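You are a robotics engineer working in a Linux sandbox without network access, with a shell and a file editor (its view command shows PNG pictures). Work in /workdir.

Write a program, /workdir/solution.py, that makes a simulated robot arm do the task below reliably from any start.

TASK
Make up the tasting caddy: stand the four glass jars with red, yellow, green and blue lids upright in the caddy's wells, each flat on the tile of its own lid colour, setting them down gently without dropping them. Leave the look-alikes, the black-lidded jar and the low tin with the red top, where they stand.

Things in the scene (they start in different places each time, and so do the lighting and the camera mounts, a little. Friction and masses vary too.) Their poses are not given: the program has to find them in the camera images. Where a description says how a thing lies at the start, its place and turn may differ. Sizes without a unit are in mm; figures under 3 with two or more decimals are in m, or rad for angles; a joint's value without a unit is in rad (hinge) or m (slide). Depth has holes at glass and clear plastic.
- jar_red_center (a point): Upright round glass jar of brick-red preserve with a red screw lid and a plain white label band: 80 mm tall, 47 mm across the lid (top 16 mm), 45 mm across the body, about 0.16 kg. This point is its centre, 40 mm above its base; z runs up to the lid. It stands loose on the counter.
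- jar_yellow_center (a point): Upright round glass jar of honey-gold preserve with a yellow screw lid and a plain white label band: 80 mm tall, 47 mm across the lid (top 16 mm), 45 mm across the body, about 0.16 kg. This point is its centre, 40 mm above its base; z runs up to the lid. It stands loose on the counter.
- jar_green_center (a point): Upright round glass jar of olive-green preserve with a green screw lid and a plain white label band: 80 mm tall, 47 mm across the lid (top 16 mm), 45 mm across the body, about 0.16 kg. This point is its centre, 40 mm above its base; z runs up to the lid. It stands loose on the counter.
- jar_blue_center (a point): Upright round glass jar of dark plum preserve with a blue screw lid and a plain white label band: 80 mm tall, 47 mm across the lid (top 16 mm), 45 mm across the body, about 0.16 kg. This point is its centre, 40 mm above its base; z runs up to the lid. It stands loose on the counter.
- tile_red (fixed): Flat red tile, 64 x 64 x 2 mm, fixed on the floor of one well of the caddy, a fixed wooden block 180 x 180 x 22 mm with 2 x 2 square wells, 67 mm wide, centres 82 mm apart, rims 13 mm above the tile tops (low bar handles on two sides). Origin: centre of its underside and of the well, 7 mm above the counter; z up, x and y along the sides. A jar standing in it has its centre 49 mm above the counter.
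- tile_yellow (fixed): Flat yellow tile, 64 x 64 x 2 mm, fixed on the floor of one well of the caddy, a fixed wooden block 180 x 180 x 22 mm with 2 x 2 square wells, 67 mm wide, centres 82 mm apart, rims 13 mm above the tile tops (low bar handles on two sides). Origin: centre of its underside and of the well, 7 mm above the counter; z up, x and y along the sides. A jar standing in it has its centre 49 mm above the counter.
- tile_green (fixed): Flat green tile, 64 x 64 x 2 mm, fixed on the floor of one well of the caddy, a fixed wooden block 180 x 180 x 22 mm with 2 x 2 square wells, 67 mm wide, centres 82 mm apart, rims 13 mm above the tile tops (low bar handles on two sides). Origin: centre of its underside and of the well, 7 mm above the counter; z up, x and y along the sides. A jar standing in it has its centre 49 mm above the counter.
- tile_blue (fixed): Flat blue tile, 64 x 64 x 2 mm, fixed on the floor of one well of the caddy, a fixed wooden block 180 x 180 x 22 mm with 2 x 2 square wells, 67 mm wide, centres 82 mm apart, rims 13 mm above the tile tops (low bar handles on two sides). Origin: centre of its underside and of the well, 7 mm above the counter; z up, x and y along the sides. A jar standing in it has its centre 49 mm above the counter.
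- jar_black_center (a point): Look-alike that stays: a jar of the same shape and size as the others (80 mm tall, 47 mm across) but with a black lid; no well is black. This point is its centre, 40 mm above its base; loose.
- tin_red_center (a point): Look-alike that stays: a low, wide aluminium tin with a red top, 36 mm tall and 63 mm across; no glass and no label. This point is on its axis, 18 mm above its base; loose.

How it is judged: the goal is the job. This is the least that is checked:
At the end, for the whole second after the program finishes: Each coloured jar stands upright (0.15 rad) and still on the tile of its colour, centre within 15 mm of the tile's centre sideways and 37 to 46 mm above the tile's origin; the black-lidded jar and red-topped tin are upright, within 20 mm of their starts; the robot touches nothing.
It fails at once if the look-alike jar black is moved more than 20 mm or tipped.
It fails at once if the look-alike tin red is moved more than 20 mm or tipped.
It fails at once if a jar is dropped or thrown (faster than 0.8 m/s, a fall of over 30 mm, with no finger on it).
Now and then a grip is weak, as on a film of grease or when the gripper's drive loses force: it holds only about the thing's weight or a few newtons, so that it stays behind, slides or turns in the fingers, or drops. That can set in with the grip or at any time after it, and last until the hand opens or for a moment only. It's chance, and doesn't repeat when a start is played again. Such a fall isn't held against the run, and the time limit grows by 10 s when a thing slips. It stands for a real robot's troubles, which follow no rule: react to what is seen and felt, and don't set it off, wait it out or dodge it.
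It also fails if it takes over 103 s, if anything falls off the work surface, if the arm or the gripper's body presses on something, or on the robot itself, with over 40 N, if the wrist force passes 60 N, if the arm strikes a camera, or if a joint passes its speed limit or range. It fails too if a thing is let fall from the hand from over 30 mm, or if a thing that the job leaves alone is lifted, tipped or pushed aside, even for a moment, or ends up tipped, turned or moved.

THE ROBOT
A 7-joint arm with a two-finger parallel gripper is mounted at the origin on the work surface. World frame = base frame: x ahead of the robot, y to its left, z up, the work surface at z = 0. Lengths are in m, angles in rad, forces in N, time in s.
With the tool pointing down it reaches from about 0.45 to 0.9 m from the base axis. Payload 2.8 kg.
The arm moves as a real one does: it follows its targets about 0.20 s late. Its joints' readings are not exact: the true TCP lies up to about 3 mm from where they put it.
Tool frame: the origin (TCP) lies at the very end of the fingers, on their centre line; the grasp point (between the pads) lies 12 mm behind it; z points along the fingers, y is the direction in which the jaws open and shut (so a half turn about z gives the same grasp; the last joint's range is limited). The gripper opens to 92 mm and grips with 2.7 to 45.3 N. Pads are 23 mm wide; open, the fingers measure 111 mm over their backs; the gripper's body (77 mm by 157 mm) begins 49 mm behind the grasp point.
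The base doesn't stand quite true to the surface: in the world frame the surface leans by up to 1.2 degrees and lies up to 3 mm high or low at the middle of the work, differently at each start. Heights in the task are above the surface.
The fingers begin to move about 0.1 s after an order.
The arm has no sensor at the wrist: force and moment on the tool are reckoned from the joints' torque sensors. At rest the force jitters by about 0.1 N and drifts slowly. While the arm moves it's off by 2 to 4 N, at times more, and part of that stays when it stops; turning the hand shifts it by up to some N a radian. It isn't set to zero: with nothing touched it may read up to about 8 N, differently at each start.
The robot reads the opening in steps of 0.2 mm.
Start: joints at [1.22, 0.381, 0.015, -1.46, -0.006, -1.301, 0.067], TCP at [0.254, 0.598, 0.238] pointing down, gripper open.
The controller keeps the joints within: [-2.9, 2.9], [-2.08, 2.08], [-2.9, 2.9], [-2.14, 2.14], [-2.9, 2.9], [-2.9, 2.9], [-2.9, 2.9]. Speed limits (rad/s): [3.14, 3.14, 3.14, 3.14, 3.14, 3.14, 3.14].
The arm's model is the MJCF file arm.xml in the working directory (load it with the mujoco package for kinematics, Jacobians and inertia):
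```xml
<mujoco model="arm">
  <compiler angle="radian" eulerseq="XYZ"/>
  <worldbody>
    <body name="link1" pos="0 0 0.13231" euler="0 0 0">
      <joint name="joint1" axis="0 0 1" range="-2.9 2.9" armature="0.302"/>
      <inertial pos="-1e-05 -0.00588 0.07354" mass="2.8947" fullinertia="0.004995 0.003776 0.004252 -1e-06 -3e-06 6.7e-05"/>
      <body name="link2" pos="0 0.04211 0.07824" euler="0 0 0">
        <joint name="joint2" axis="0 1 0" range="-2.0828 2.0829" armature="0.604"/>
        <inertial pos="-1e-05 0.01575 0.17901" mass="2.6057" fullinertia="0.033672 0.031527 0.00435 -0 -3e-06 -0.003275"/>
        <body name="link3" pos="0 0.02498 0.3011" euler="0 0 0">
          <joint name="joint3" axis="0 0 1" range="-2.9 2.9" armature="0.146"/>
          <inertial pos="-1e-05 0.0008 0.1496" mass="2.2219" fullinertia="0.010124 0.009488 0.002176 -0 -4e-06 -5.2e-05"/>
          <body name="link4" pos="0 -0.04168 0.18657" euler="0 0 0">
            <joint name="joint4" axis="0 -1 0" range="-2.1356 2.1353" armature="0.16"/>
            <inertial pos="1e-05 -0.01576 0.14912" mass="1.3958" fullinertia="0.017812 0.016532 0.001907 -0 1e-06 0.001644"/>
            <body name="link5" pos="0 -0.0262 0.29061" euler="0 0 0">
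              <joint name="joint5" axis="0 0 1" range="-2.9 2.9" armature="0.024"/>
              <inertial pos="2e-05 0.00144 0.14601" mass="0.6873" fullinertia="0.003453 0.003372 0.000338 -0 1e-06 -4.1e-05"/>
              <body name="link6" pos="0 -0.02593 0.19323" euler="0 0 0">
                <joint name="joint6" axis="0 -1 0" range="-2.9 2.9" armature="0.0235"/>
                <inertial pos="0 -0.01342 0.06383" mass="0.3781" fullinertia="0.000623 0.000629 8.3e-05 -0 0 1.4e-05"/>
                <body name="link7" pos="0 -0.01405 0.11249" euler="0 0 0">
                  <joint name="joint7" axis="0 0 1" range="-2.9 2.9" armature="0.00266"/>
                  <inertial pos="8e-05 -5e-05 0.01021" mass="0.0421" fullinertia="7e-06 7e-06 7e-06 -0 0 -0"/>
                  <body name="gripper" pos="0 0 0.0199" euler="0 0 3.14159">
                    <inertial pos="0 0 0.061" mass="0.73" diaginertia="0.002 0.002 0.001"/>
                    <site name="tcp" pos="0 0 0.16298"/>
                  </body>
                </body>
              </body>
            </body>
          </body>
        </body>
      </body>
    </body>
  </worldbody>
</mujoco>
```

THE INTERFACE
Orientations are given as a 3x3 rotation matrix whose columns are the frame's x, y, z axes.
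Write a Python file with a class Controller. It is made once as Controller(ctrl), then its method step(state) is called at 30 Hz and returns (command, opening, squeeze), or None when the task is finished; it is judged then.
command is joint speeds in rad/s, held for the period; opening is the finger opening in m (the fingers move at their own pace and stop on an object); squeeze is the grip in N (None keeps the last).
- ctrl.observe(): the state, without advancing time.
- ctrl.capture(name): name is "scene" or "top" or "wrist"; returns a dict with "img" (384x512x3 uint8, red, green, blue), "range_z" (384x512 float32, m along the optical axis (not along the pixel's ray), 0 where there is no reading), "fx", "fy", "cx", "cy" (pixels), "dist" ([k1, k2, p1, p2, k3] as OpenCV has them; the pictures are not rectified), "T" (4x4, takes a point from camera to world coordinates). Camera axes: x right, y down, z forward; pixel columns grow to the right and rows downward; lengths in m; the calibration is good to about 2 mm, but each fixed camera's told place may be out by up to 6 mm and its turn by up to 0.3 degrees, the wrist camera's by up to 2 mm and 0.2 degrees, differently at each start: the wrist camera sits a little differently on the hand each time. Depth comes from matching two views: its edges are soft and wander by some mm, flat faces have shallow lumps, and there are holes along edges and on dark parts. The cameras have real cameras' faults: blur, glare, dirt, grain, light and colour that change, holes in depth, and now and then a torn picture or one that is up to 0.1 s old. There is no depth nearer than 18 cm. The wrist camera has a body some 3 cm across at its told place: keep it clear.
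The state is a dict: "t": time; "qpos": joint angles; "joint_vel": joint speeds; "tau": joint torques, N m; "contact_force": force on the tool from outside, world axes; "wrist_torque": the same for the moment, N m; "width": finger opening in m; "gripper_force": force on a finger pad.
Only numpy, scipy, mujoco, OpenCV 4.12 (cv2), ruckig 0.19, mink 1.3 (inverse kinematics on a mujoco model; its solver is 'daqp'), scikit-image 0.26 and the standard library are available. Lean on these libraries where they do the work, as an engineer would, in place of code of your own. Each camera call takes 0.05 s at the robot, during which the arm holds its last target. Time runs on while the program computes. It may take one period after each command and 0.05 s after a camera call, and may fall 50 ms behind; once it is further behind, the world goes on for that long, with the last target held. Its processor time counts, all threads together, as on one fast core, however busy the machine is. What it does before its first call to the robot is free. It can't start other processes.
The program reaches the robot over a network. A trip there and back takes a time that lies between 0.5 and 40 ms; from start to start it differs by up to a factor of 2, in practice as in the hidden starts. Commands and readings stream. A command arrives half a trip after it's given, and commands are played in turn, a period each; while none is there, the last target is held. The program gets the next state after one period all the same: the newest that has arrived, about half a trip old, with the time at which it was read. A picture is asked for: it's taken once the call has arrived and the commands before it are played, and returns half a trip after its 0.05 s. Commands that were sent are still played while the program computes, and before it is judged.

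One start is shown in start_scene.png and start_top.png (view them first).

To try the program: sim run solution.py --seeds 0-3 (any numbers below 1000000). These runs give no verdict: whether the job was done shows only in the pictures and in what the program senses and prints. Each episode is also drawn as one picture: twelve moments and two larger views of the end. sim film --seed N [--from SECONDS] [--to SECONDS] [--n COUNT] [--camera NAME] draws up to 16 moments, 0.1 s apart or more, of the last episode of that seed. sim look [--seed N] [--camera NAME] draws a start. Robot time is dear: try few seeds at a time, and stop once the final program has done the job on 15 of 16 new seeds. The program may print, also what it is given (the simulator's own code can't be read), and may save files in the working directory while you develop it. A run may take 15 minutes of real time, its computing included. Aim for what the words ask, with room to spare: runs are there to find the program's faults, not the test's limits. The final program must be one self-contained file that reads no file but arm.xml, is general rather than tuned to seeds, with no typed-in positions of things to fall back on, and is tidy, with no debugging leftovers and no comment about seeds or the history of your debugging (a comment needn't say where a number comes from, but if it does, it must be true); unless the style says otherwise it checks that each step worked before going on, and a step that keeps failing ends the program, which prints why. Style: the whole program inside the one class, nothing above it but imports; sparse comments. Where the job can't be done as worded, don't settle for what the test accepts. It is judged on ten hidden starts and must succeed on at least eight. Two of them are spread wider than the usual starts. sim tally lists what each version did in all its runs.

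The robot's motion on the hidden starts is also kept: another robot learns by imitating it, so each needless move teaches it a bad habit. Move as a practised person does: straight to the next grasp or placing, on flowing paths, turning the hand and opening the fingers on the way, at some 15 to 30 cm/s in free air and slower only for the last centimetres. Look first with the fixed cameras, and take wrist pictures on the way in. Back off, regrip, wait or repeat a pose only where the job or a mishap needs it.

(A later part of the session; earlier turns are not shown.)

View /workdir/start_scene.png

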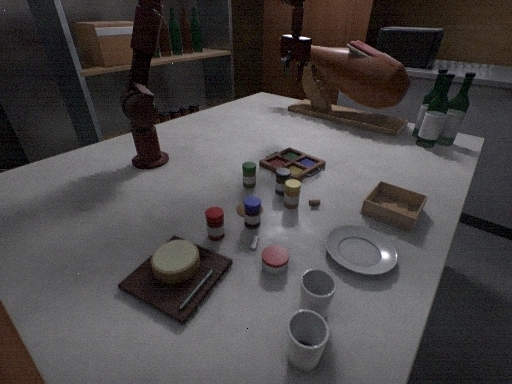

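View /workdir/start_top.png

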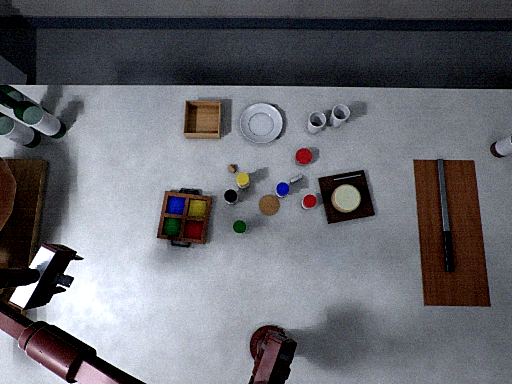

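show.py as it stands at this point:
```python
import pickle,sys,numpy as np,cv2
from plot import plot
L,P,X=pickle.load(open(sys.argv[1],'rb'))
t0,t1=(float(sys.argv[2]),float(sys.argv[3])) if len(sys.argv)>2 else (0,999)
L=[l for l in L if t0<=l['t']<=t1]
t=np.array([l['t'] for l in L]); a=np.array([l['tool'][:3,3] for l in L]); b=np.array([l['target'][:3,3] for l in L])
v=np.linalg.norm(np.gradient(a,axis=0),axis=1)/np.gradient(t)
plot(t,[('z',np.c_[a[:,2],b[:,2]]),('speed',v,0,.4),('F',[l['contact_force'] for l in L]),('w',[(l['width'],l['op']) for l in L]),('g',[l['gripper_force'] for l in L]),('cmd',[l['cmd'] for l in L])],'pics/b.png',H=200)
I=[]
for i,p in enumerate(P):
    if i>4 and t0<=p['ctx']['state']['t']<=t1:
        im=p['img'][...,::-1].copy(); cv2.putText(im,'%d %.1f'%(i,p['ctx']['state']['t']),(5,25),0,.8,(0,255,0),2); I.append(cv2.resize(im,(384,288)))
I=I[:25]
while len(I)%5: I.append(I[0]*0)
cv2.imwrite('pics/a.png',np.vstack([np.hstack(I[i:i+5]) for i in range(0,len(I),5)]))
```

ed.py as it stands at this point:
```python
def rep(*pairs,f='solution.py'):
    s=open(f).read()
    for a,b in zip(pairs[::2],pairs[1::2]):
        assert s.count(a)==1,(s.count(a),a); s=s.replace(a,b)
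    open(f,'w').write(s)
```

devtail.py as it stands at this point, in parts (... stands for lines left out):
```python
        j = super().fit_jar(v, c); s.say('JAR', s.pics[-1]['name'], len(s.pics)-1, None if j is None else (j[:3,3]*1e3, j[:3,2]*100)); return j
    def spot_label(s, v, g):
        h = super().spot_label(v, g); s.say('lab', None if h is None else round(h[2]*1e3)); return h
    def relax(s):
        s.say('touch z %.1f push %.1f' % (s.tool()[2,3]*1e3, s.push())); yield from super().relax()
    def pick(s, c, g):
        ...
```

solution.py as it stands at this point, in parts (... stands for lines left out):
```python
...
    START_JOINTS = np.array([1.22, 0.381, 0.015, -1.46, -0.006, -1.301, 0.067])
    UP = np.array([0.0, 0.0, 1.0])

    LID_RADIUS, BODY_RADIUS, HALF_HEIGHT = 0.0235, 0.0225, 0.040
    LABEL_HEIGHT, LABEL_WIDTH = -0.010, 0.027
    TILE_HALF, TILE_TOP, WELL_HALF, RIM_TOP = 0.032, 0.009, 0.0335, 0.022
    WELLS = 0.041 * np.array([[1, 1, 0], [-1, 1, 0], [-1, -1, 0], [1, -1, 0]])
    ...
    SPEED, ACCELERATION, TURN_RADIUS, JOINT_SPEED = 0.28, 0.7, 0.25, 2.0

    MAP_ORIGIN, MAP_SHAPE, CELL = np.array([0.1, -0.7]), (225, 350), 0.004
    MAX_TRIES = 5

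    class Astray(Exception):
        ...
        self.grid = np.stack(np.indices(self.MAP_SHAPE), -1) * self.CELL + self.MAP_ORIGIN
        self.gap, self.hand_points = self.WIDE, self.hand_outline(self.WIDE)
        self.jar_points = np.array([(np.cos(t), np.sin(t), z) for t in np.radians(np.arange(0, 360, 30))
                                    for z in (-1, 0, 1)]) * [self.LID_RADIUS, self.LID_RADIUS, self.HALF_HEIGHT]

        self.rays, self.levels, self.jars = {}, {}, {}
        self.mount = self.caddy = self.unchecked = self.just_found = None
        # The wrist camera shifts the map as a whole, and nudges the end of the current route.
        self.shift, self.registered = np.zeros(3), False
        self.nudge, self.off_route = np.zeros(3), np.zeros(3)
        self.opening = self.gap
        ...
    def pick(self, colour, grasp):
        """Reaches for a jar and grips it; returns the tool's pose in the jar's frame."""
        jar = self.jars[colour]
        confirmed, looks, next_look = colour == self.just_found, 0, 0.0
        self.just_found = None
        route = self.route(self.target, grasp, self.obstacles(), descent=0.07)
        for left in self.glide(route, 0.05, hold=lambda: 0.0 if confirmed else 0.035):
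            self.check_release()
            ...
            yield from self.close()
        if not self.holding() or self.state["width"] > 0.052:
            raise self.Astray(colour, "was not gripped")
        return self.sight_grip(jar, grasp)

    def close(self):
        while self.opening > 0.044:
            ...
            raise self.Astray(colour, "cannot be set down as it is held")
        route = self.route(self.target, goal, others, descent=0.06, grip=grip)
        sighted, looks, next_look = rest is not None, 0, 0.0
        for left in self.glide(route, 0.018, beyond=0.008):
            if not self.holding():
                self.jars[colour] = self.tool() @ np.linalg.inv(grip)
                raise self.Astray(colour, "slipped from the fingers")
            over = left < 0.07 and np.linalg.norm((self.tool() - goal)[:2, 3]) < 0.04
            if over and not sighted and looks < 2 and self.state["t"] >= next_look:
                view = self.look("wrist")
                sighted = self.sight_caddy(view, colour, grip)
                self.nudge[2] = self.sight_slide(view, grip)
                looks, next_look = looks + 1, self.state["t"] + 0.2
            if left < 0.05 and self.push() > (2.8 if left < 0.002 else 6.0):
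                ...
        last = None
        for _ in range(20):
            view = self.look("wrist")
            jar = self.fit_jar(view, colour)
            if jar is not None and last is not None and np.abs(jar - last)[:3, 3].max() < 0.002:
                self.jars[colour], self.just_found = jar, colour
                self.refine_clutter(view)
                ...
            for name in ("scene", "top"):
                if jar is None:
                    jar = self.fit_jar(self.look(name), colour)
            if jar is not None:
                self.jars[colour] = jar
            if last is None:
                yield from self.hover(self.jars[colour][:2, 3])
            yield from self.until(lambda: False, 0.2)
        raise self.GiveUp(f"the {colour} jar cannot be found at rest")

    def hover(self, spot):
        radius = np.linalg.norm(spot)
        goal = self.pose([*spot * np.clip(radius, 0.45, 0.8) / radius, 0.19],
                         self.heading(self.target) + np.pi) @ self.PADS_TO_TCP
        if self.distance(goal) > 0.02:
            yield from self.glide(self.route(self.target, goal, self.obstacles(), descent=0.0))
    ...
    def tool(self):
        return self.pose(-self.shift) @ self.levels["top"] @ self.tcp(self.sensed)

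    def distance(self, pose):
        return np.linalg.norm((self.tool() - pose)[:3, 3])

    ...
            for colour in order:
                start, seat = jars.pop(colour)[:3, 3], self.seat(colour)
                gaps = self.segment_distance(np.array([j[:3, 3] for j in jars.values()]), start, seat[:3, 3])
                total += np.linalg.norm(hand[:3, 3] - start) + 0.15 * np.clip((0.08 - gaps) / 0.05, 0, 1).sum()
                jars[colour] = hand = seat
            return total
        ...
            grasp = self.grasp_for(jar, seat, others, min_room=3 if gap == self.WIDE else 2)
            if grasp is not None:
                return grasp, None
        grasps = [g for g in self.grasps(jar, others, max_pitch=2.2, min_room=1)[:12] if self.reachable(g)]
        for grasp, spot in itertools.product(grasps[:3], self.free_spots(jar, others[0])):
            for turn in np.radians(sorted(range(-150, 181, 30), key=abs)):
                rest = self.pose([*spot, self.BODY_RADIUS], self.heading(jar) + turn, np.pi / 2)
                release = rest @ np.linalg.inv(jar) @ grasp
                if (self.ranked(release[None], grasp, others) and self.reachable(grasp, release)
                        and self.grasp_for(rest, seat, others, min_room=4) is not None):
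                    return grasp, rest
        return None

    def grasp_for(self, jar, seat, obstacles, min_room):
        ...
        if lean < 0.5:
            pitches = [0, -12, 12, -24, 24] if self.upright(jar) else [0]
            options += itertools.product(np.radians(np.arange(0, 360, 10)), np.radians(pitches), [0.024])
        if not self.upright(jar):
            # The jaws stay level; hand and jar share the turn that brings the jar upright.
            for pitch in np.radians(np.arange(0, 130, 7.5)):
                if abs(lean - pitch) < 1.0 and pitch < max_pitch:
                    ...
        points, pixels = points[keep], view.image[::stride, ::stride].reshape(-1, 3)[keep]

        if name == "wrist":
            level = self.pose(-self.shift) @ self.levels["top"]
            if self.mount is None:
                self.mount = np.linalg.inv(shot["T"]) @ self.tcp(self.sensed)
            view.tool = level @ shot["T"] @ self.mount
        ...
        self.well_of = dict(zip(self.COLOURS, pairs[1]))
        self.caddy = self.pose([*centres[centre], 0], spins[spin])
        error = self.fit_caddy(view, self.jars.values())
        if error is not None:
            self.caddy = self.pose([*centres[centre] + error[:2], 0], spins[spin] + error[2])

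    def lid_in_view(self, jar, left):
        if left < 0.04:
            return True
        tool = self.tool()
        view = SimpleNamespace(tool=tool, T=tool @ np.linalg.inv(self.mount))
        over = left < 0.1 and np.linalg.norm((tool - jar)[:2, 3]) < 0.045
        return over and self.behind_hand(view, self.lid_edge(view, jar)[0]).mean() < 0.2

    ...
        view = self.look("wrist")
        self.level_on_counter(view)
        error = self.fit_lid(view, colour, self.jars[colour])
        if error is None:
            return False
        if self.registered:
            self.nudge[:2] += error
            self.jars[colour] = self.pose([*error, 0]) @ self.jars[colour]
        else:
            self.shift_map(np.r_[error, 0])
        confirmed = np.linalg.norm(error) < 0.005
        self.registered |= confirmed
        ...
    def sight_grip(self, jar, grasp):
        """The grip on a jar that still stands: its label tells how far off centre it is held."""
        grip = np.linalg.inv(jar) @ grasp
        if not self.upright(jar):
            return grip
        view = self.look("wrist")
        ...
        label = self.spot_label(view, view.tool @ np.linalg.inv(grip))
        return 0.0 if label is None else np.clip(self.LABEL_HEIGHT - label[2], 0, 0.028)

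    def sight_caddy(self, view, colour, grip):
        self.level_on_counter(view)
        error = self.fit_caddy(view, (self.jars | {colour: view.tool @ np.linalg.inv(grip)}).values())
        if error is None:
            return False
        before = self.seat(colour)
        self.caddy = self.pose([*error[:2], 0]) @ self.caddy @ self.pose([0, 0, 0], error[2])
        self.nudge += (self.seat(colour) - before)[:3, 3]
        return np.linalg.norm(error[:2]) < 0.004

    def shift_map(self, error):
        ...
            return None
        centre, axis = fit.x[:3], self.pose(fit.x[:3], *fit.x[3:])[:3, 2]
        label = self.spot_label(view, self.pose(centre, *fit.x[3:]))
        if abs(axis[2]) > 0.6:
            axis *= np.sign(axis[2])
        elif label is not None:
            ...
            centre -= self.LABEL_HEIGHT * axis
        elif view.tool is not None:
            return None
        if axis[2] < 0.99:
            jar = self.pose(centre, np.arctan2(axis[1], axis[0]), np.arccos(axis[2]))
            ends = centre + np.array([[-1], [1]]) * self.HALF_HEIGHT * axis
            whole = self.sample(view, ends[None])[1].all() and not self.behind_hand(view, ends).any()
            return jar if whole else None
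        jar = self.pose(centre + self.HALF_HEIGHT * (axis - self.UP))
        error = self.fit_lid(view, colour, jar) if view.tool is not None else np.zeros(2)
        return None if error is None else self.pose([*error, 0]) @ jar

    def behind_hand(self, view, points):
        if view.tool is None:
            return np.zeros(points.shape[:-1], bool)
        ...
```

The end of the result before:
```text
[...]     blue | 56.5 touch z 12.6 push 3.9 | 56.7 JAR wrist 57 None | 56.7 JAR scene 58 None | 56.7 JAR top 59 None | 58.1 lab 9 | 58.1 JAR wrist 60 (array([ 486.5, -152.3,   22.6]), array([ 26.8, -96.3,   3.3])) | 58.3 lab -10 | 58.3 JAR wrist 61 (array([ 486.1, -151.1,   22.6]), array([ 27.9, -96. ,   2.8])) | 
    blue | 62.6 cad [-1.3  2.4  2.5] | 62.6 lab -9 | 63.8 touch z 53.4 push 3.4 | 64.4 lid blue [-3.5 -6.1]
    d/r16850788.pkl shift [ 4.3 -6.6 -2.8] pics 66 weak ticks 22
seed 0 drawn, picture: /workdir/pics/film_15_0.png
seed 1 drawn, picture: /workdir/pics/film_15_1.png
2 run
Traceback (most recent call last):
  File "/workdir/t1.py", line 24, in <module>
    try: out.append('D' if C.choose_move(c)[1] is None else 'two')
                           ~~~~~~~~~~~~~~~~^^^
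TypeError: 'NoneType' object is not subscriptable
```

View /workdir/pics/film_15_1.png

View /workdir/pics/film_15_0.png

```bash
cd /workdir; timeout 60 python3 show.py d/r16850788.pkl 12 33
```

View /workdir/pics/a.png

View /workdir/pics/b.png

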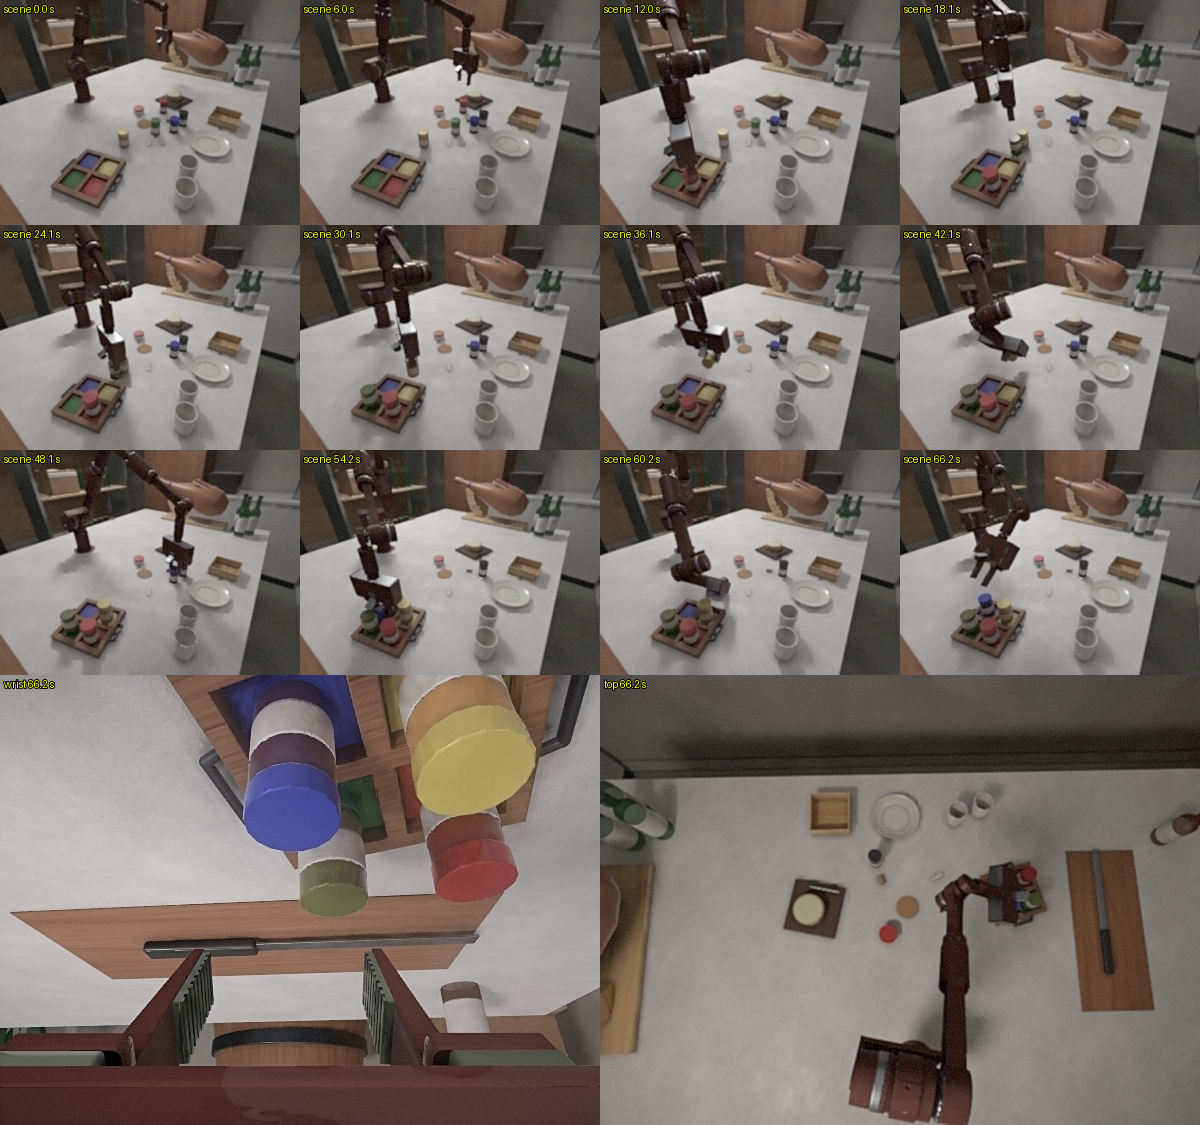

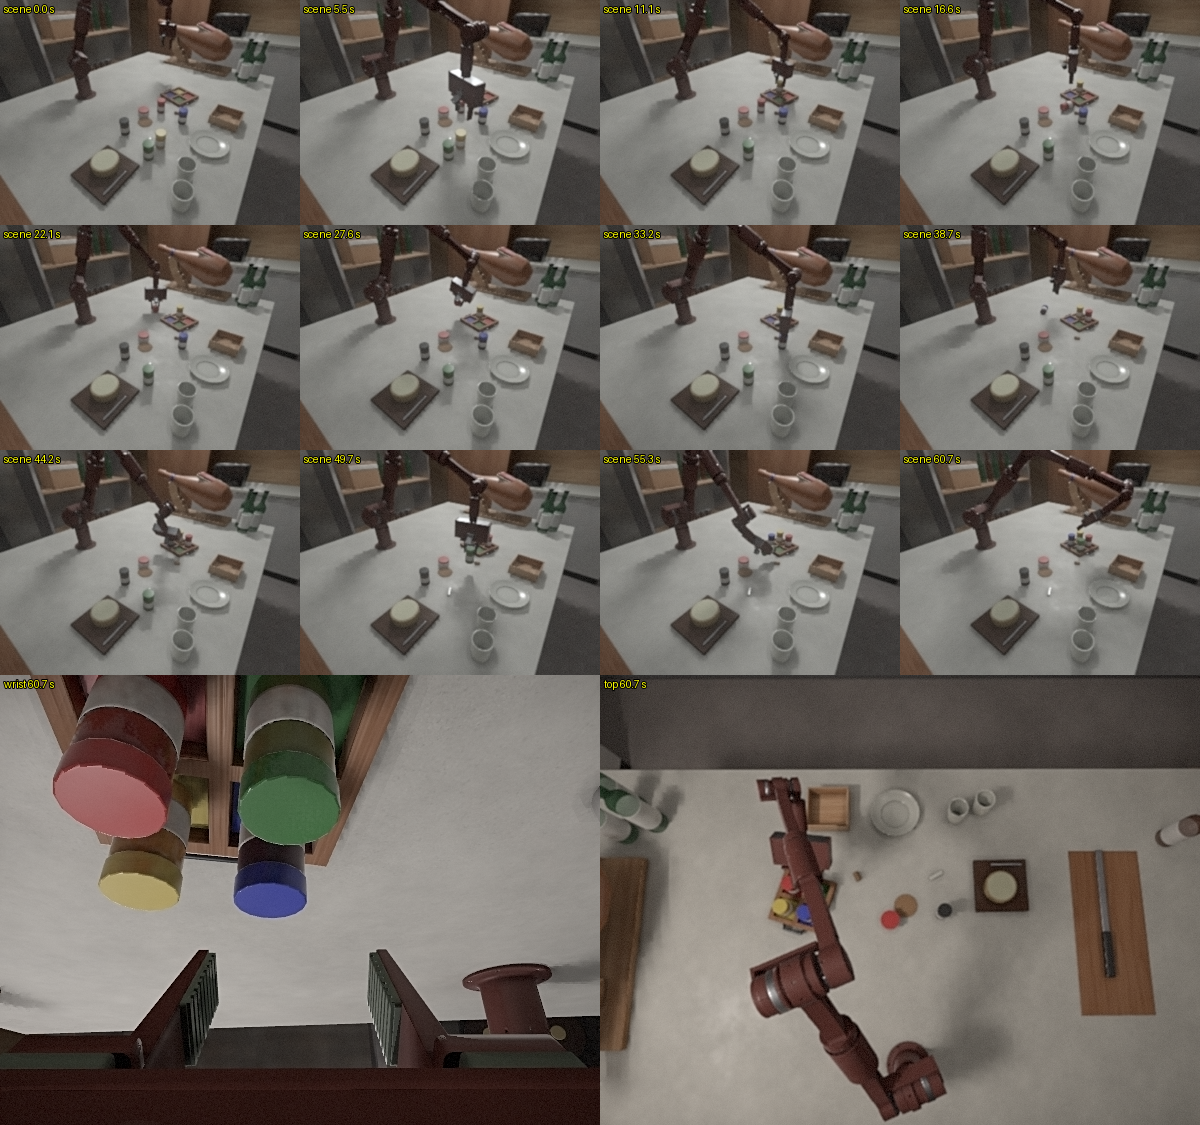

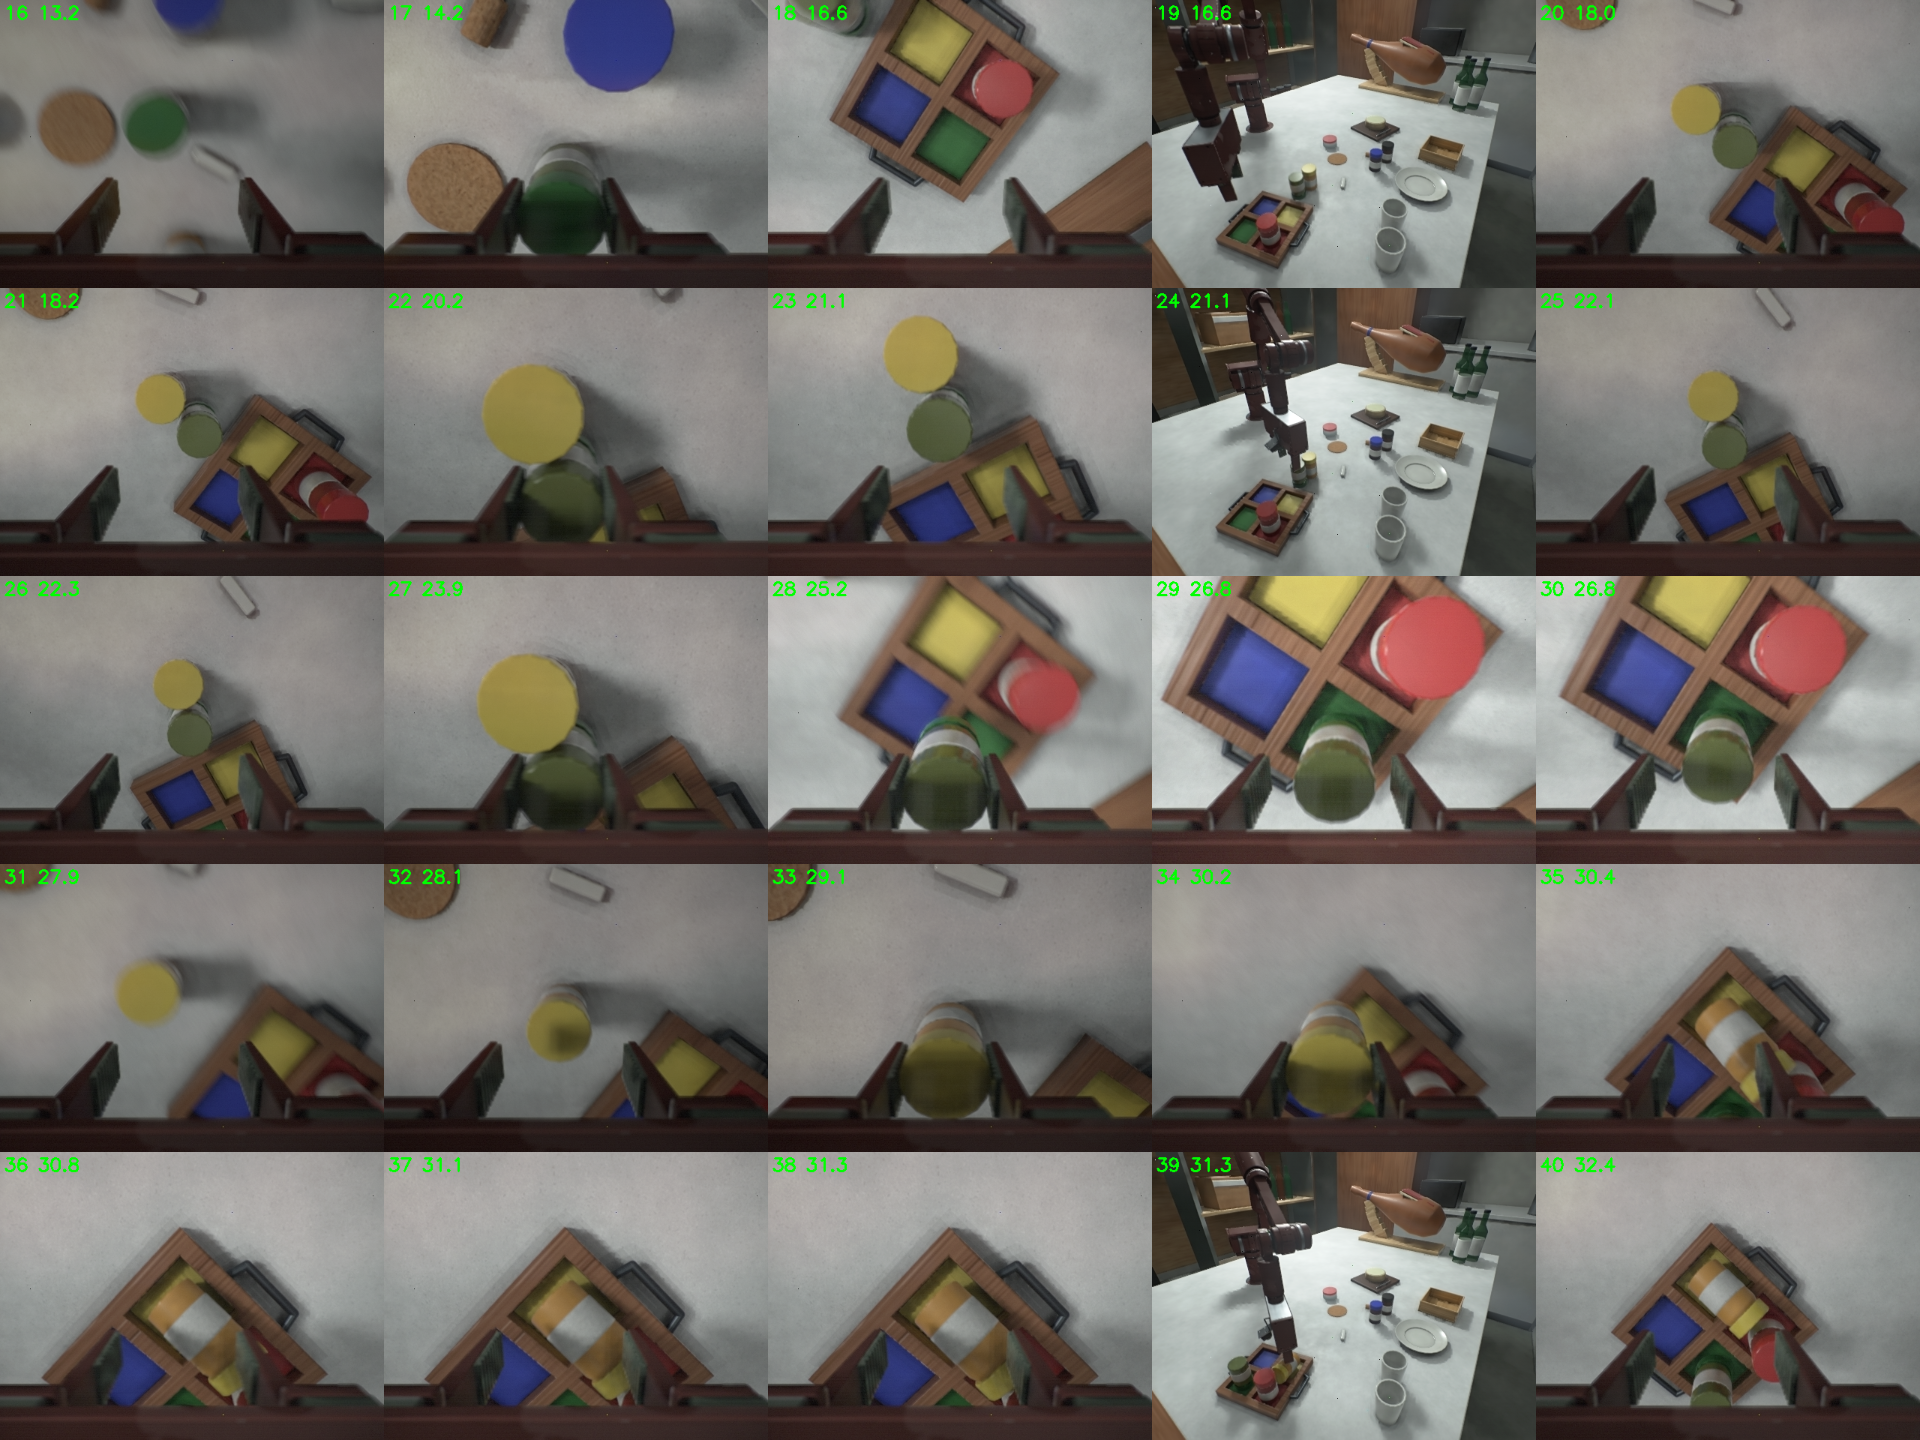

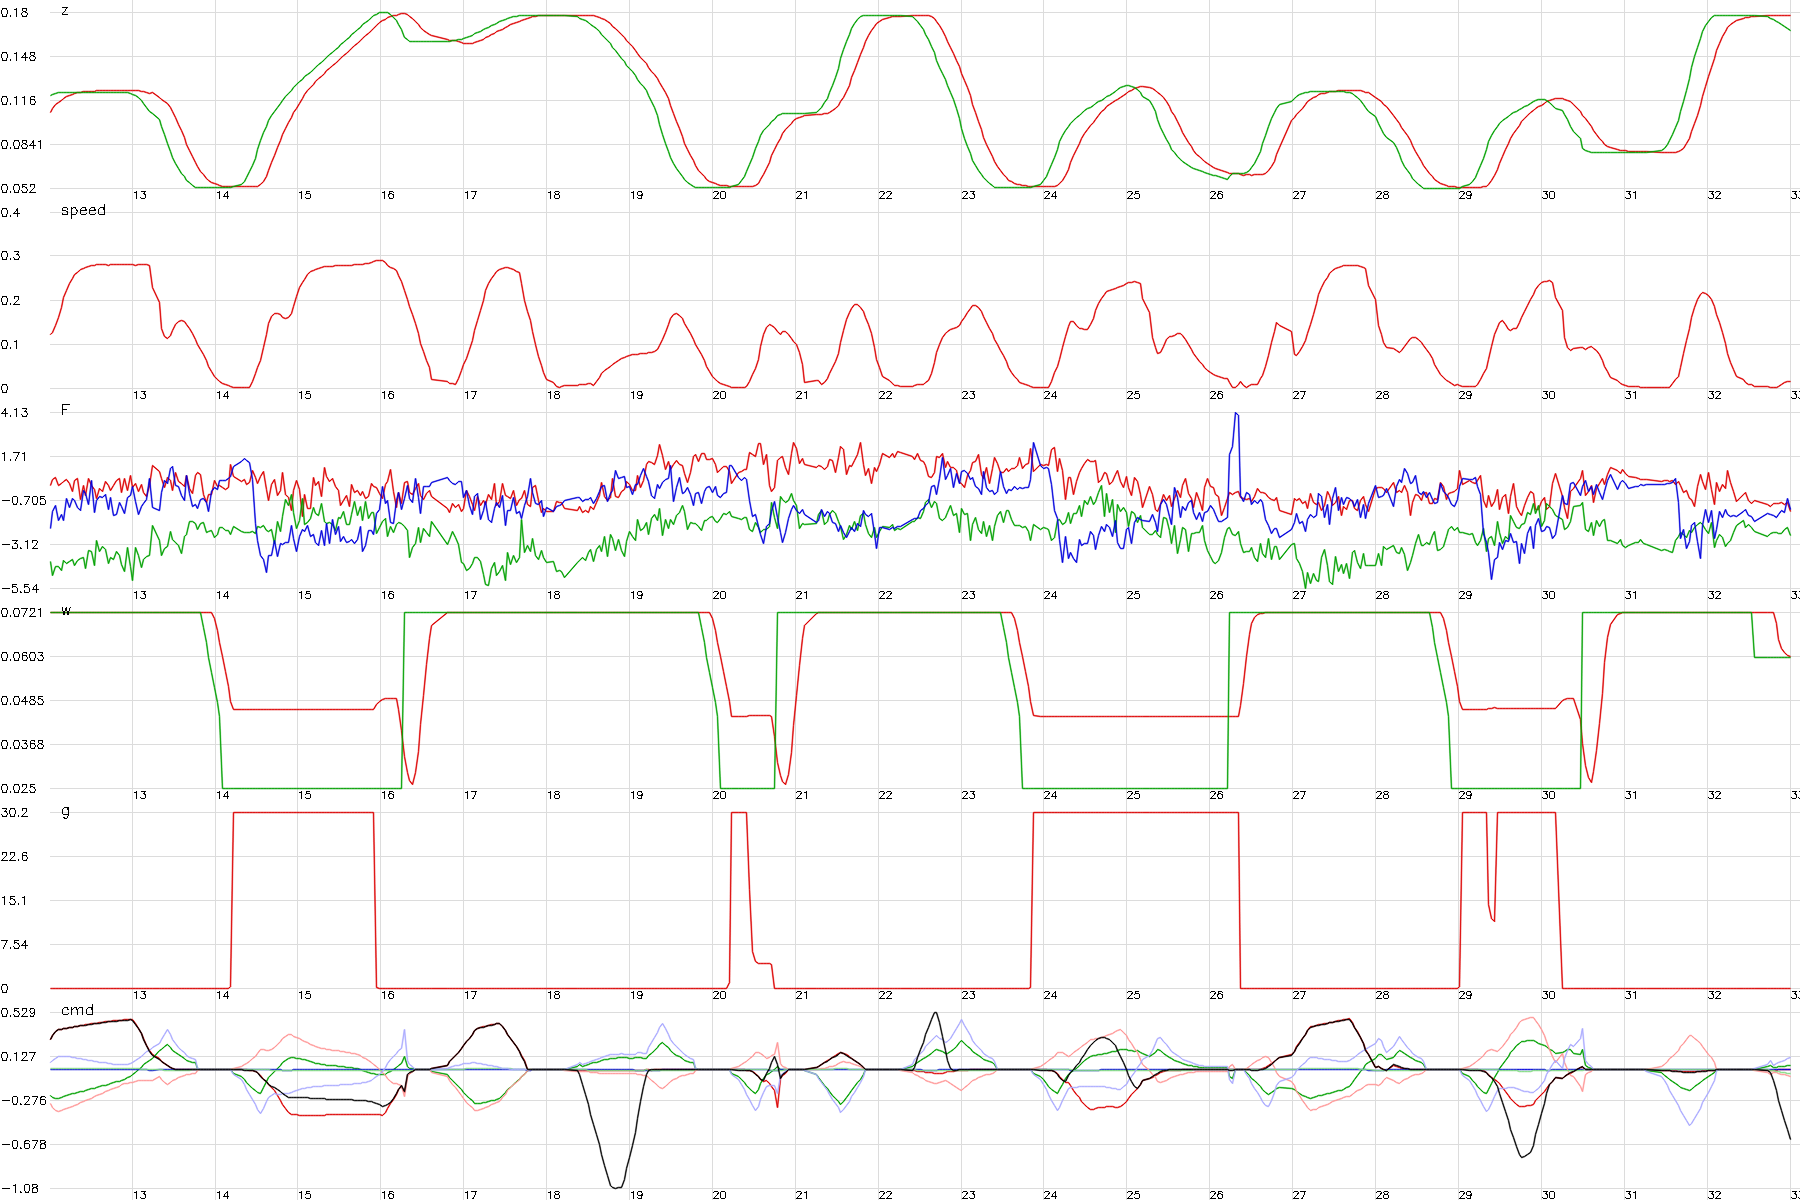

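```bash
cd /workdir; python3 - <<'E'
from ed import rep
s=open('solution.py').read()
def between(a,b): return s[s.index(a):s.index(b)]
rep('''        confirmed, looks, next_look = colour == self.just_found, 0, 0.0
        self.just_found = None
''','''        strayed, self.just_found = colour == self.just_found, None
        confirmed, looks, next_look = strayed, 0, 0.0
''','''        return self.sight_grip(jar, grasp)
''','''        if strayed and self.upright(jar) and self.state["width"] < 2 * self.BODY_RADIUS:
            self.jars[colour] = jar @ self.FLIP
            raise self.Astray(colour, "is narrow at the top, so it stands on its lid")
        return self.sight_grip(jar, grasp)
''','''
    LID_RADIUS,''','''    FLIP = np.diag([1.0, -1.0, -1.0, 1.0])

    LID_RADIUS,''','self.heading(self.target) + np.pi) @ self.PADS_TO_TCP','self.heading(self.target) + np.pi) @ self.FLIP','radius, 0.19]','radius, 0.18]',
'''                self.jars[colour] = self.tool() @ np.linalg.inv(grip)
''','''                if np.linalg.norm((self.tool() - self.jars[colour])[:2, 3]) > 0.05:
                    self.jars[colour] = self.pose([*self.tool()[:2, 3], self.HALF_HEIGHT + self.RIM_TOP])
''',
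'self.glide(route, 0.018, beyond=0.008):','self.glide(route, 0.018, beyond=0.008, hold=lambda: 0.0 if sighted else 0.025):',
'''            over = left < 0.07 and np.linalg.norm((self.tool() - goal)[:2, 3]) < 0.04
            if over and not sighted and looks < 2 and''','''            over = left < 0.04 or left < 0.07 and np.linalg.norm((self.tool() - goal)[:2, 3]) < 0.03
            if over and not sighted and''','self.sight_caddy(view, colour, grip)\n','self.sight_caddy(view, colour, grip) or looks == 2\n',
'''        if error is None:
            return False
        before = self.seat(colour)
        self.caddy = self.pose([*error[:2], 0]) @ self.caddy @ self.pose([0, 0, 0], error[2])
        self.nudge += (self.seat(colour) - before)[:3, 3]
        return np.linalg.norm(error[:2]) < 0.004
''','''        if error is not None:
            before = self.seat(colour)
            self.caddy = self.pose([*error[:2], 0]) @ self.caddy @ self.pose([0, 0, 0], error[2])
            self.nudge += (self.seat(colour) - before)[:3, 3]
            self.caddy_confirmed = np.linalg.norm(error[:2]) < 0.004
        return self.caddy_confirmed
''','''    def sight_caddy(self, view, colour, grip):
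''','''    def sight_caddy(self, view, colour, grip):
        """Corrects the aim at the well ahead; true once a picture has borne out where the caddy is."""
''','self.shift, self.registered = np.zeros(3), False','self.shift, self.registered, self.caddy_confirmed = np.zeros(3), False, False',
'(tool - jar)[:2, 3]) < 0.045','(tool - jar)[:2, 3]) < 0.035',
'''            jar = self.fit_jar(view, colour)
            if jar is not None and last''','''            jar, before = self.fit_jar(view, colour), self.jars[colour]
            if jar is None and self.upright(before) and before[2, 3] < self.HALF_HEIGHT + 0.004:
                # One that stayed behind is too near for depth.
                jar = self.fit_standing(view, colour, before)
            if jar is not None and last''',
'if abs(axis[2]) > 0.6:','if abs(axis[2]) > (0.6 if label is None else 0.85):','if axis[2] < 0.99:','if abs(axis[2]) < 0.99:',
between('        error = self.fit_lid(view, colour, jar) if view','    def behind_hand'),'''        return jar if view.tool is None else self.fit_standing(view, colour, jar)

    def fit_standing(self, view, colour, guess):
        """The pose of a jar that stands near the guess, on its base or on its lid, or None."""
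        error = self.fit_lid(view, colour, guess)
        if error is None:
            return None
        jar = self.pose([*error, 0]) @ guess
        label = self.spot_label(view, jar)
        on_lid = self.jars[colour][2, 2] < -0.99 if label is None else label[2] > 0.003
        return jar @ self.FLIP if on_lid else jar

''',
'''            if jar is not None:
                self.jars[colour] = jar
            if last is None:
''','''            if jar is not None and (last is not None or np.abs(jar - before)[:2, 3].max() > 0.02):
                self.jars[colour] = jar
            if last is None:
''',
'''        if not self.upright(jar):
            # The jaws''','''        if lean > 2.6:
            options += itertools.product(np.radians(np.arange(0, 360, 15)), np.radians([-135, 135]), [-0.006])
        elif not self.upright(jar):
            # The jaws''','max_pitch=2.2','max_pitch=2.4',
'''            for turn in np.radians(sorted(''','''            # The jar's frame is spun so that the hand is on top once it lies.
            x, y = jar[:3, :2].T @ grasp[:3, 2]
            held = jar @ self.pose([0, 0, 0], np.arctan2(y, x))
            for turn in np.radians(sorted(''','self.heading(jar) + turn','self.heading(held) + turn','rest @ np.linalg.inv(jar) @ grasp','rest @ np.linalg.inv(held) @ grasp',
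'''                    return grasp, rest
''','''                    self.jars[colour] = held
                    return grasp, rest
''','0.15 * np.clip((0.08 - gaps) / 0.05, 0, 1).sum()','0.3 * np.clip((0.085 - gaps) / 0.04, 0, 1).sum()',
'''            level = self.pose(-self.shift) @ self.levels["top"]
''','''            # Motion blur trails the pose that comes with the picture.
            level = self.pose(-self.shift - self.BLUR_LAG * self.tool_velocity()) @ self.levels["top"]
''','    MAX_TRIES = 5','    BLUR_LAG = 0.01\n    MAX_TRIES = 5',
'    def distance(self','''    def tool_velocity(self):
        jacobian = self.sensed.get_frame_jacobian("tcp", "site")[:3]
        return self.tool()[:3, :3] @ jacobian @ self.state["joint_vel"]

    def distance(self''')
rep("    def relax(s):","""    def sight_grip(s, j, g):
        s.say('w %.1f gap %d' % (s.state['width']*1e3, s.gap*1e3)); return super().sight_grip(j, g)
    def relax(s):""",f='devtail.py')
E
cat > flip.py <<'E'

Dev = Controller
class Controller(Dev):
    # test harness: first stands one jar on its lid (lay down, regrasp, invert), then hands it to the program
    done = False; prep = False
    def pick(s, c, g):
        if not s.done:
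            s.done = True; true_seat = s.seat
            s.jars[c] = s.jars[c]; yield from s.hover(s.jars[c][:2,3]); yield from s.until(lambda: False,.4); s.sight_jar(c); s.registered = True
            s.jars[c] = s.jars[c] @ s.FLIP; s.just_found = c
            g, rest = s.choose_move(c); grip = yield from super().pick(c, g); yield from s.place(c, grip, rest)
            yield from s.find(c); j = s.jars[c]; a = -j[:3,2]
            s.jars[c] = j = s.pose(j[:3,3], np.arctan2(a[1],a[0]), np.arccos(a[2]))
            o = s.obstacles(c); spot = s.pose([*j[:2,3], .04]); g = s.grasp_for(j, spot, o, 2)
            grip = yield from super().pick(c, g); r = s.release(spot, s.target, grip, o)
            yield from s.place(c, grip, r @ np.linalg.inv(grip)); yield from s.hover(j[:2,3])
            raise s.Astray(c, 'was inverted by the harness')
        return (yield from super().pick(c, g))
E
cat solution.py devtail.py flip.py > devflip.py; timeout 900 sim run devflip.py --seeds 5; cat solution.py devtail.py > dev.py; timeout 1500 sim run dev.py --seeds 10-15
```

```text
seed 5: ran (43.52 s, 0.25 s of it while the program computed)
  peaks (forces smoothed over 0.04 s; joint_speed as a share of its limit): {'wrist_N': 8.39, 'joint_speed': 0.55}
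  printed:
    13.9 s: the yellow jar slipped from the fingers
    21.4 s: the yellow jar was not seen on its tile
    All four jars stand on their tiles.
    0.0 cad [  3.1   0.8 -18.7] | 3.0 lid yellow [3.  2.3] | 
    yellow | 5.2 w 44.3 gap 60 | 9.0 touch z 17.2 push 5.2 | 9.2 JAR wrist 6 None | 9.2 JAR scene 7 None | 9.2 JAR top 8 None | 11.1 lab -9 | 11.1 JAR wrist 9 (array([340.8, 375.2,  21.9]), array([-86.3,  50.5,   2.4])) | 11.3 lab 8 | 11.3 JAR wrist 10 (array([340.3, 375.2,  22.2]), array([-85.8,  51.4,   2.3])) | 
    yellow | 13.4 w 44.3 gap 60 | 14.2 lab -48 | 14.2 JAR wrist 11 (array([330.2, 382.6,  18.7]), array([-85.7,  50.1,  12.1])) | 14.4 lab -48 | 14.4 JAR wrist 12 (array([329.9, 383.1,  18.8]), array([-85.7,  50.1,  12. ])) | 
    yellow | 17.4 w 45.7 gap 60 | 19.7 cad [-3.5 -1.7  4.6] | 19.7 lab -26 | 20.8 touch z 61.2 push 4.6 | 
    green | 21.4 lid yellow None | 21.4 lid yellow None | 21.6 JAR wrist 16 None | 21.6 lab -6 | 21.6 JAR scene 17 (array([582. , 338.1,  46.8]), array([  0.,   0., 100.])) | 23.2 lab -11 | 23.2 lid yellow [ 0.5 -0.5] | 23.2 lab -9 | 23.2 JAR wrist 18 (array([593.1, 332.2,  51. ]), array([  0.,   0., 100.])) | 23.4 lab -17 | 23.4 lid yellow [ 0.2 -0.4] | 23.4 lab -13 | 23.4 JAR wrist 19 (array([593.3, 332.4,  51. ]), array([  0.,   0., 100.])) | 
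    green | 24.8 lid green [ 4.8 -1.1] | 25.8 w 46.0 gap 72 | 25.8 lab -7 | 27.5 cad [ 2.7 -2.   7.7] | 27.5 lab -10 | 28.4 touch z 62.4 push 7.0 | 
    blue | 28.9 lid green [ 3.2 -1. ] | 30.8 lid blue [4.8 1.6] | 31.0 lid blue [-1.6 -5.8] | 31.2 lid blue [-0.5  0.4] | 32.2 w 46.0 gap 72 | 32.2 lab -7 | 34.2 cad [-1.2  0.7 -5.1] | 34.2 lab -11 | 35.2 touch z 62.0 push 3.4 | 
    red | 35.7 lid blue [ 3.3 -2. ] | 37.3 lid red [ 5.2 -4. ] | 37.5 lid red [-0.6 -0.3] | 38.5 w 46.0 gap 72 | 38.5 lab -7 | 40.3 cad None | 40.3 lab -10 | 41.2 touch z 62.3 push 2.8 | 41.8 lid red [ 1.1 -0.4]
    d/r16980105.pkl shift [3.  2.3 0.7] pics 36 weak ticks 7
seed 5 drawn, picture: /workdir/pics/film_16_5.png
1 run
seed 10: ran (28.2 s, 0.07 s of it while the program computed)
  peaks (forces smoothed over 0.04 s; joint_speed as a share of its limit): {'wrist_N': 6.72, 'joint_speed': 0.24}
  printed:
    All four jars stand on their tiles.
    0.0 cad [ 1.6 -0.8 -8.2] | 
    red | 3.6 lid red [-1.1  3.7] | 4.5 w 46.0 gap 72 | 4.5 lab 7 | 7.2 cad [ 0.9 -5.1 17.7] | 7.2 lab -9 | 7.4 cad [-0.7  1.2 -0.9] | 7.4 lab -9 | 8.2 touch z 62.1 push 3.2 | 
    blue | 8.7 lid red [-0.9  4.7] | 9.8 lid blue [-0.5  1.5] | 10.8 w 46.0 gap 72 | 10.8 lab 0 | 12.4 cad [-2.4 -1.6  3.9] | 12.4 lab -9 | 13.4 touch z 61.7 push 4.9 | 
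    green | 14.0 lid blue [0.1 4.2] | 15.9 lid green [2.7 3.3] | 16.8 w 46.0 gap 72 | 16.8 lab -1 | 18.7 cad [-0.4  1.  -2.7] | 18.7 lab -10 | 19.6 touch z 62.0 push 6.1 | 
    yellow | 20.2 lid green [2.5 5.7] | 22.0 lid yellow [0.3 0.3] | 22.9 w 46.0 gap 72 | 22.9 lab -1 | 24.9 cad [-0.2  0.8 10.1] | 24.9 lab -9 | 25.9 touch z 61.6 push 2.9 | 26.4 lid yellow [-0.8  3.7]
    d/r17009659.pkl shift [-1.1  3.7 -0.2] pics 24 weak ticks 0
seed 11: ran (27.42 s, 0.07 s of it while the program computed)
  peaks (forces smoothed over 0.04 s; joint_speed as a share of its limit): {'wrist_N': 5.84, 'joint_speed': 0.31}
  printed:
    All four jars stand on their tiles.
    0.0 cad [ 2.5  1.4 20.7] | 
    green | 3.6 lid green [ 6.8 -0.5] | 3.9 lid green [-0.8 -0.9] | 4.8 w 46.0 gap 72 | 4.8 lab -5 | 7.7 cad [ 0.9  0.3 22.9] | 7.7 lab -10 | 8.8 touch z 60.5 push 2.8 | 
    yellow | 9.3 lid green [1.  5.2] | 10.4 lid yellow [2.4 6.3] | 10.6 lid yellow [-1.9 -2.2] | 11.6 w 46.0 gap 72 | 11.6 lab -6 | 12.7 cad [ -2.4   0.4 -12.8] | 12.7 lab -10 | 13.7 touch z 62.7 push 3.9 | 
    red | 14.2 lid yellow [1.9 4.5] | 15.3 lid red [0.5 4.2] | 16.2 w 46.0 gap 72 | 16.2 lab -1 | 17.5 cad [ 1.5 -0.4  6. ] | 17.5 lab -9 | 18.5 touch z 62.2 push 4.4 | 
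    blue | 19.1 lid red [1.7 1.7] | 20.8 lid blue [2.2 3.3] | 21.8 w 46.0 gap 72 | 21.8 lab 0 | 24.2 cad [ 0.9 -2.2 15.4] | 24.2 lab -10 | 25.2 touch z 62.4 push 4.7 | 25.7 lid blue [1.9 0.7]
    d/r17009255.pkl shift [ 6.  -1.4 -2.3] pics 24 weak ticks 0
seed 12: ran (25.39 s, 0.07 s of it while the program computed)
  peaks (forces smoothed over 0.04 s; joint_speed as a share of its limit): {'wrist_N': 10.22, 'joint_speed': 0.2}
  printed:
    All four jars stand on their tiles.
    0.0 cad [-0.8  1.2  9.8] | 
    yellow | 3.1 lid yellow [ 1.4 -0. ] | 4.0 w 46.0 gap 72 | 4.0 lab -2 | 6.0 cad [-0.6 -3.4 16.9] | 6.0 lab -9 | 6.9 touch z 62.9 push 5.2 | 
    blue | 7.4 lid yellow [0.6 2.7] | 8.5 lid blue [ 0.  -3.6] | 9.4 w 46.0 gap 72 | 9.4 lab -9 | 11.3 cad [ 1.3  1.3 -6.6] | 11.3 lab -10 | 12.2 touch z 61.7 push 7.1 | 
    red | 12.8 lid blue [2.2 2.3] | 13.8 lid red [ 1.3 -3.7] | 14.8 w 46.0 gap 72 | 14.8 lab -7 | 15.8 cad [-0.3 -1.3  4.1] | 15.8 lab -11 | 16.9 touch z 62.0 push 6.4 | 
    green | 17.4 lid red [0.6 1.9] | 19.1 lid green [2.1 1.6] | 20.1 w 46.0 gap 72 | 20.1 lab -4 | 22.2 cad [-0.1  1.6 -1.7] | 22.2 lab -9 | 23.1 touch z 62.6 push 4.4 | 23.7 lid green [3.8 3.2]
    d/r17008887.pkl shift [ 1.4 -0.  -1.1] pics 22 weak ticks 0
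seed 13: ran (27.28 s, 0.07 s of it while the program computed)
  peaks (forces smoothed over 0.04 s; joint_speed as a share of its limit): {'wrist_N': 6.96, 'joint_speed': 0.19}
  printed:
    All four jars stand on their tiles.
    0.0 cad [  1.6  -1.2 -24.1] | 
    blue | 2.3 lid blue [-3.5  0.1] | 3.2 w 46.0 gap 72 | 3.2 lab 1 | 6.5 cad [ 1.6 -3.2 -1.3] | 6.5 lab -11 | 7.6 touch z 62.4 push 2.8 | 
    yellow | 8.2 lid blue [3.1 2. ] | 9.4 lid yellow [ 2.9 -4.4] | 9.6 lid yellow [-0.3  1.5] | 10.6 w 46.0 gap 72 | 10.6 lab -7 | 12.2 cad [-1.3  0.7  5.1] | 12.2 lab -10 | 13.1 touch z 62.3 push 7.0 | 
    red | 13.7 lid yellow [2.3 2.4] | 15.7 lid red [ 2.8 -2.4] | 16.6 w 46.0 gap 72 | 16.6 lab -3 | 18.8 cad None | 18.8 lab -10 | 19.7 touch z 61.9 push 6.3 | 
    green | 20.3 lid red [3.4 2.4] | 21.5 lid green [ 2.6 -2.7] | 22.4 w 46.0 gap 72 | 22.4 lab -1 | 24.0 cad [ 0.9 -2.  -9.6] | 24.0 lab -11 | 25.0 touch z 61.9 push 4.8 | 25.6 lid green [2.6 1.8]
    d/r17007945.pkl shift [-3.5  0.1 -1.5] pics 23 weak ticks 0
seed 14: ran (27.26 s, 0.07 s of it while the program computed)
  peaks (forces smoothed over 0.04 s; joint_speed as a share of its limit): {'wrist_N': 7.35, 'joint_speed': 0.24}
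  printed:
    All four jars stand on their tiles.
    0.0 cad [-1.8 -1.8  4.9] | 
    blue | 3.3 lid blue [ 3.4 -1.3] | 4.2 w 46.2 gap 72 | 4.2 lab 0 | 5.8 cad [-2.4 -3.3  3.8] | 5.8 lab -10 | 6.0 cad [-1.1 -0.9  6.7] | 6.0 lab -10 | 6.8 touch z 62.4 push 5.2 | 
    yellow | 7.4 lid blue [4.2 6. ] | 8.5 lid yellow [-2.4 -7.7] | 8.8 lid yellow [3.  2.6] | 9.7 w 46.0 gap 72 | 9.7 lab -2 | 11.1 cad [ 3.6 -0.1 -1.6] | 11.1 lab -10 | 12.1 touch z 62.2 push 3.7 | 
    red | 12.6 lid yellow [0.8 1.9] | 14.3 lid red [ 1.3 -4.6] | 15.2 w 46.0 gap 72 | 15.2 lab -8 | 17.0 cad None | 17.0 lab -10 | 18.0 touch z 61.8 push 6.6 | 
    green | 18.6 lid red [0.5 2.3] | 20.3 lid green [ 2.  -3.4] | 21.2 w 46.0 gap 72 | 21.2 lab -2 | 23.8 cad [-2.6 -1.6 -2.7] | 23.8 lab -12 | 25.0 touch z 60.7 push 4.9 | 25.6 lid green [1.1 6.2]
    d/r17033253.pkl shift [ 3.4 -1.3 -3.2] pics 24 weak ticks 0
seed 15: ran (27.02 s, 0.07 s of it while the program computed)
  peaks (forces smoothed over 0.04 s; joint_speed as a share of its limit): {'wrist_N': 6.32, 'joint_speed': 0.23}
  printed:
    All four jars stand on their tiles.
    0.0 cad [-1.5 -1.3 27.4] | 
    blue | 2.8 lid blue [-1.1  2.4] | 3.7 w 46.2 gap 72 | 3.7 lab 5 | 5.1 cad [ 1.5 -5.9 25.9] | 5.1 lab -12 | 5.3 cad [0.4 2.1 2.7] | 5.3 lab -11 | 6.1 touch z 62.4 push 7.1 | 
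    yellow | 6.6 lid blue [-0.6  5.7] | 8.8 lid yellow [ 5.1 -0.8] | 9.1 lid yellow [-0.  -2.1] | 10.0 w 46.2 gap 72 | 10.0 lab -3 | 12.1 cad [ -0.9   1.5 -18.3] | 12.1 lab -11 | 13.0 touch z 62.3 push 5.6 | 
    red | 13.6 lid yellow [3.4 5.7] | 14.9 lid red [ 3.2 -2.4] | 15.8 w 46.2 gap 72 | 15.8 lab -3 | 17.3 cad [ 1.4 -1.2  9. ] | 17.3 lab -10 | 18.2 touch z 62.2 push 7.0 | 
    green | 18.8 lid red [1.3 4. ] | 20.4 lid green [ 3.2 -0.7] | 21.4 w 46.2 gap 72 | 21.4 lab 2 | 23.7 cad [ 0.5 -1.2 -0.4] | 23.7 lab -13 | 24.8 touch z 62.3 push 2.8 | 25.3 lid green [2.6 3.3]
    d/r17034323.pkl shift [-1.1  2.4  1.2] pics 24 weak ticks 0
seed 10 drawn, picture: /workdir/pics/film_22_10.png
seed 11 drawn, picture: /workdir/pics/film_22_11.png
seed 12 drawn, picture: /workdir/pics/film_22_12.png
seed 13 drawn, picture: /workdir/pics/film_22_13.png
seed 14 drawn, picture: /workdir/pics/film_22_14.png
seed 15 drawn, picture: /workdir/pics/film_22_15.png
6 run
```

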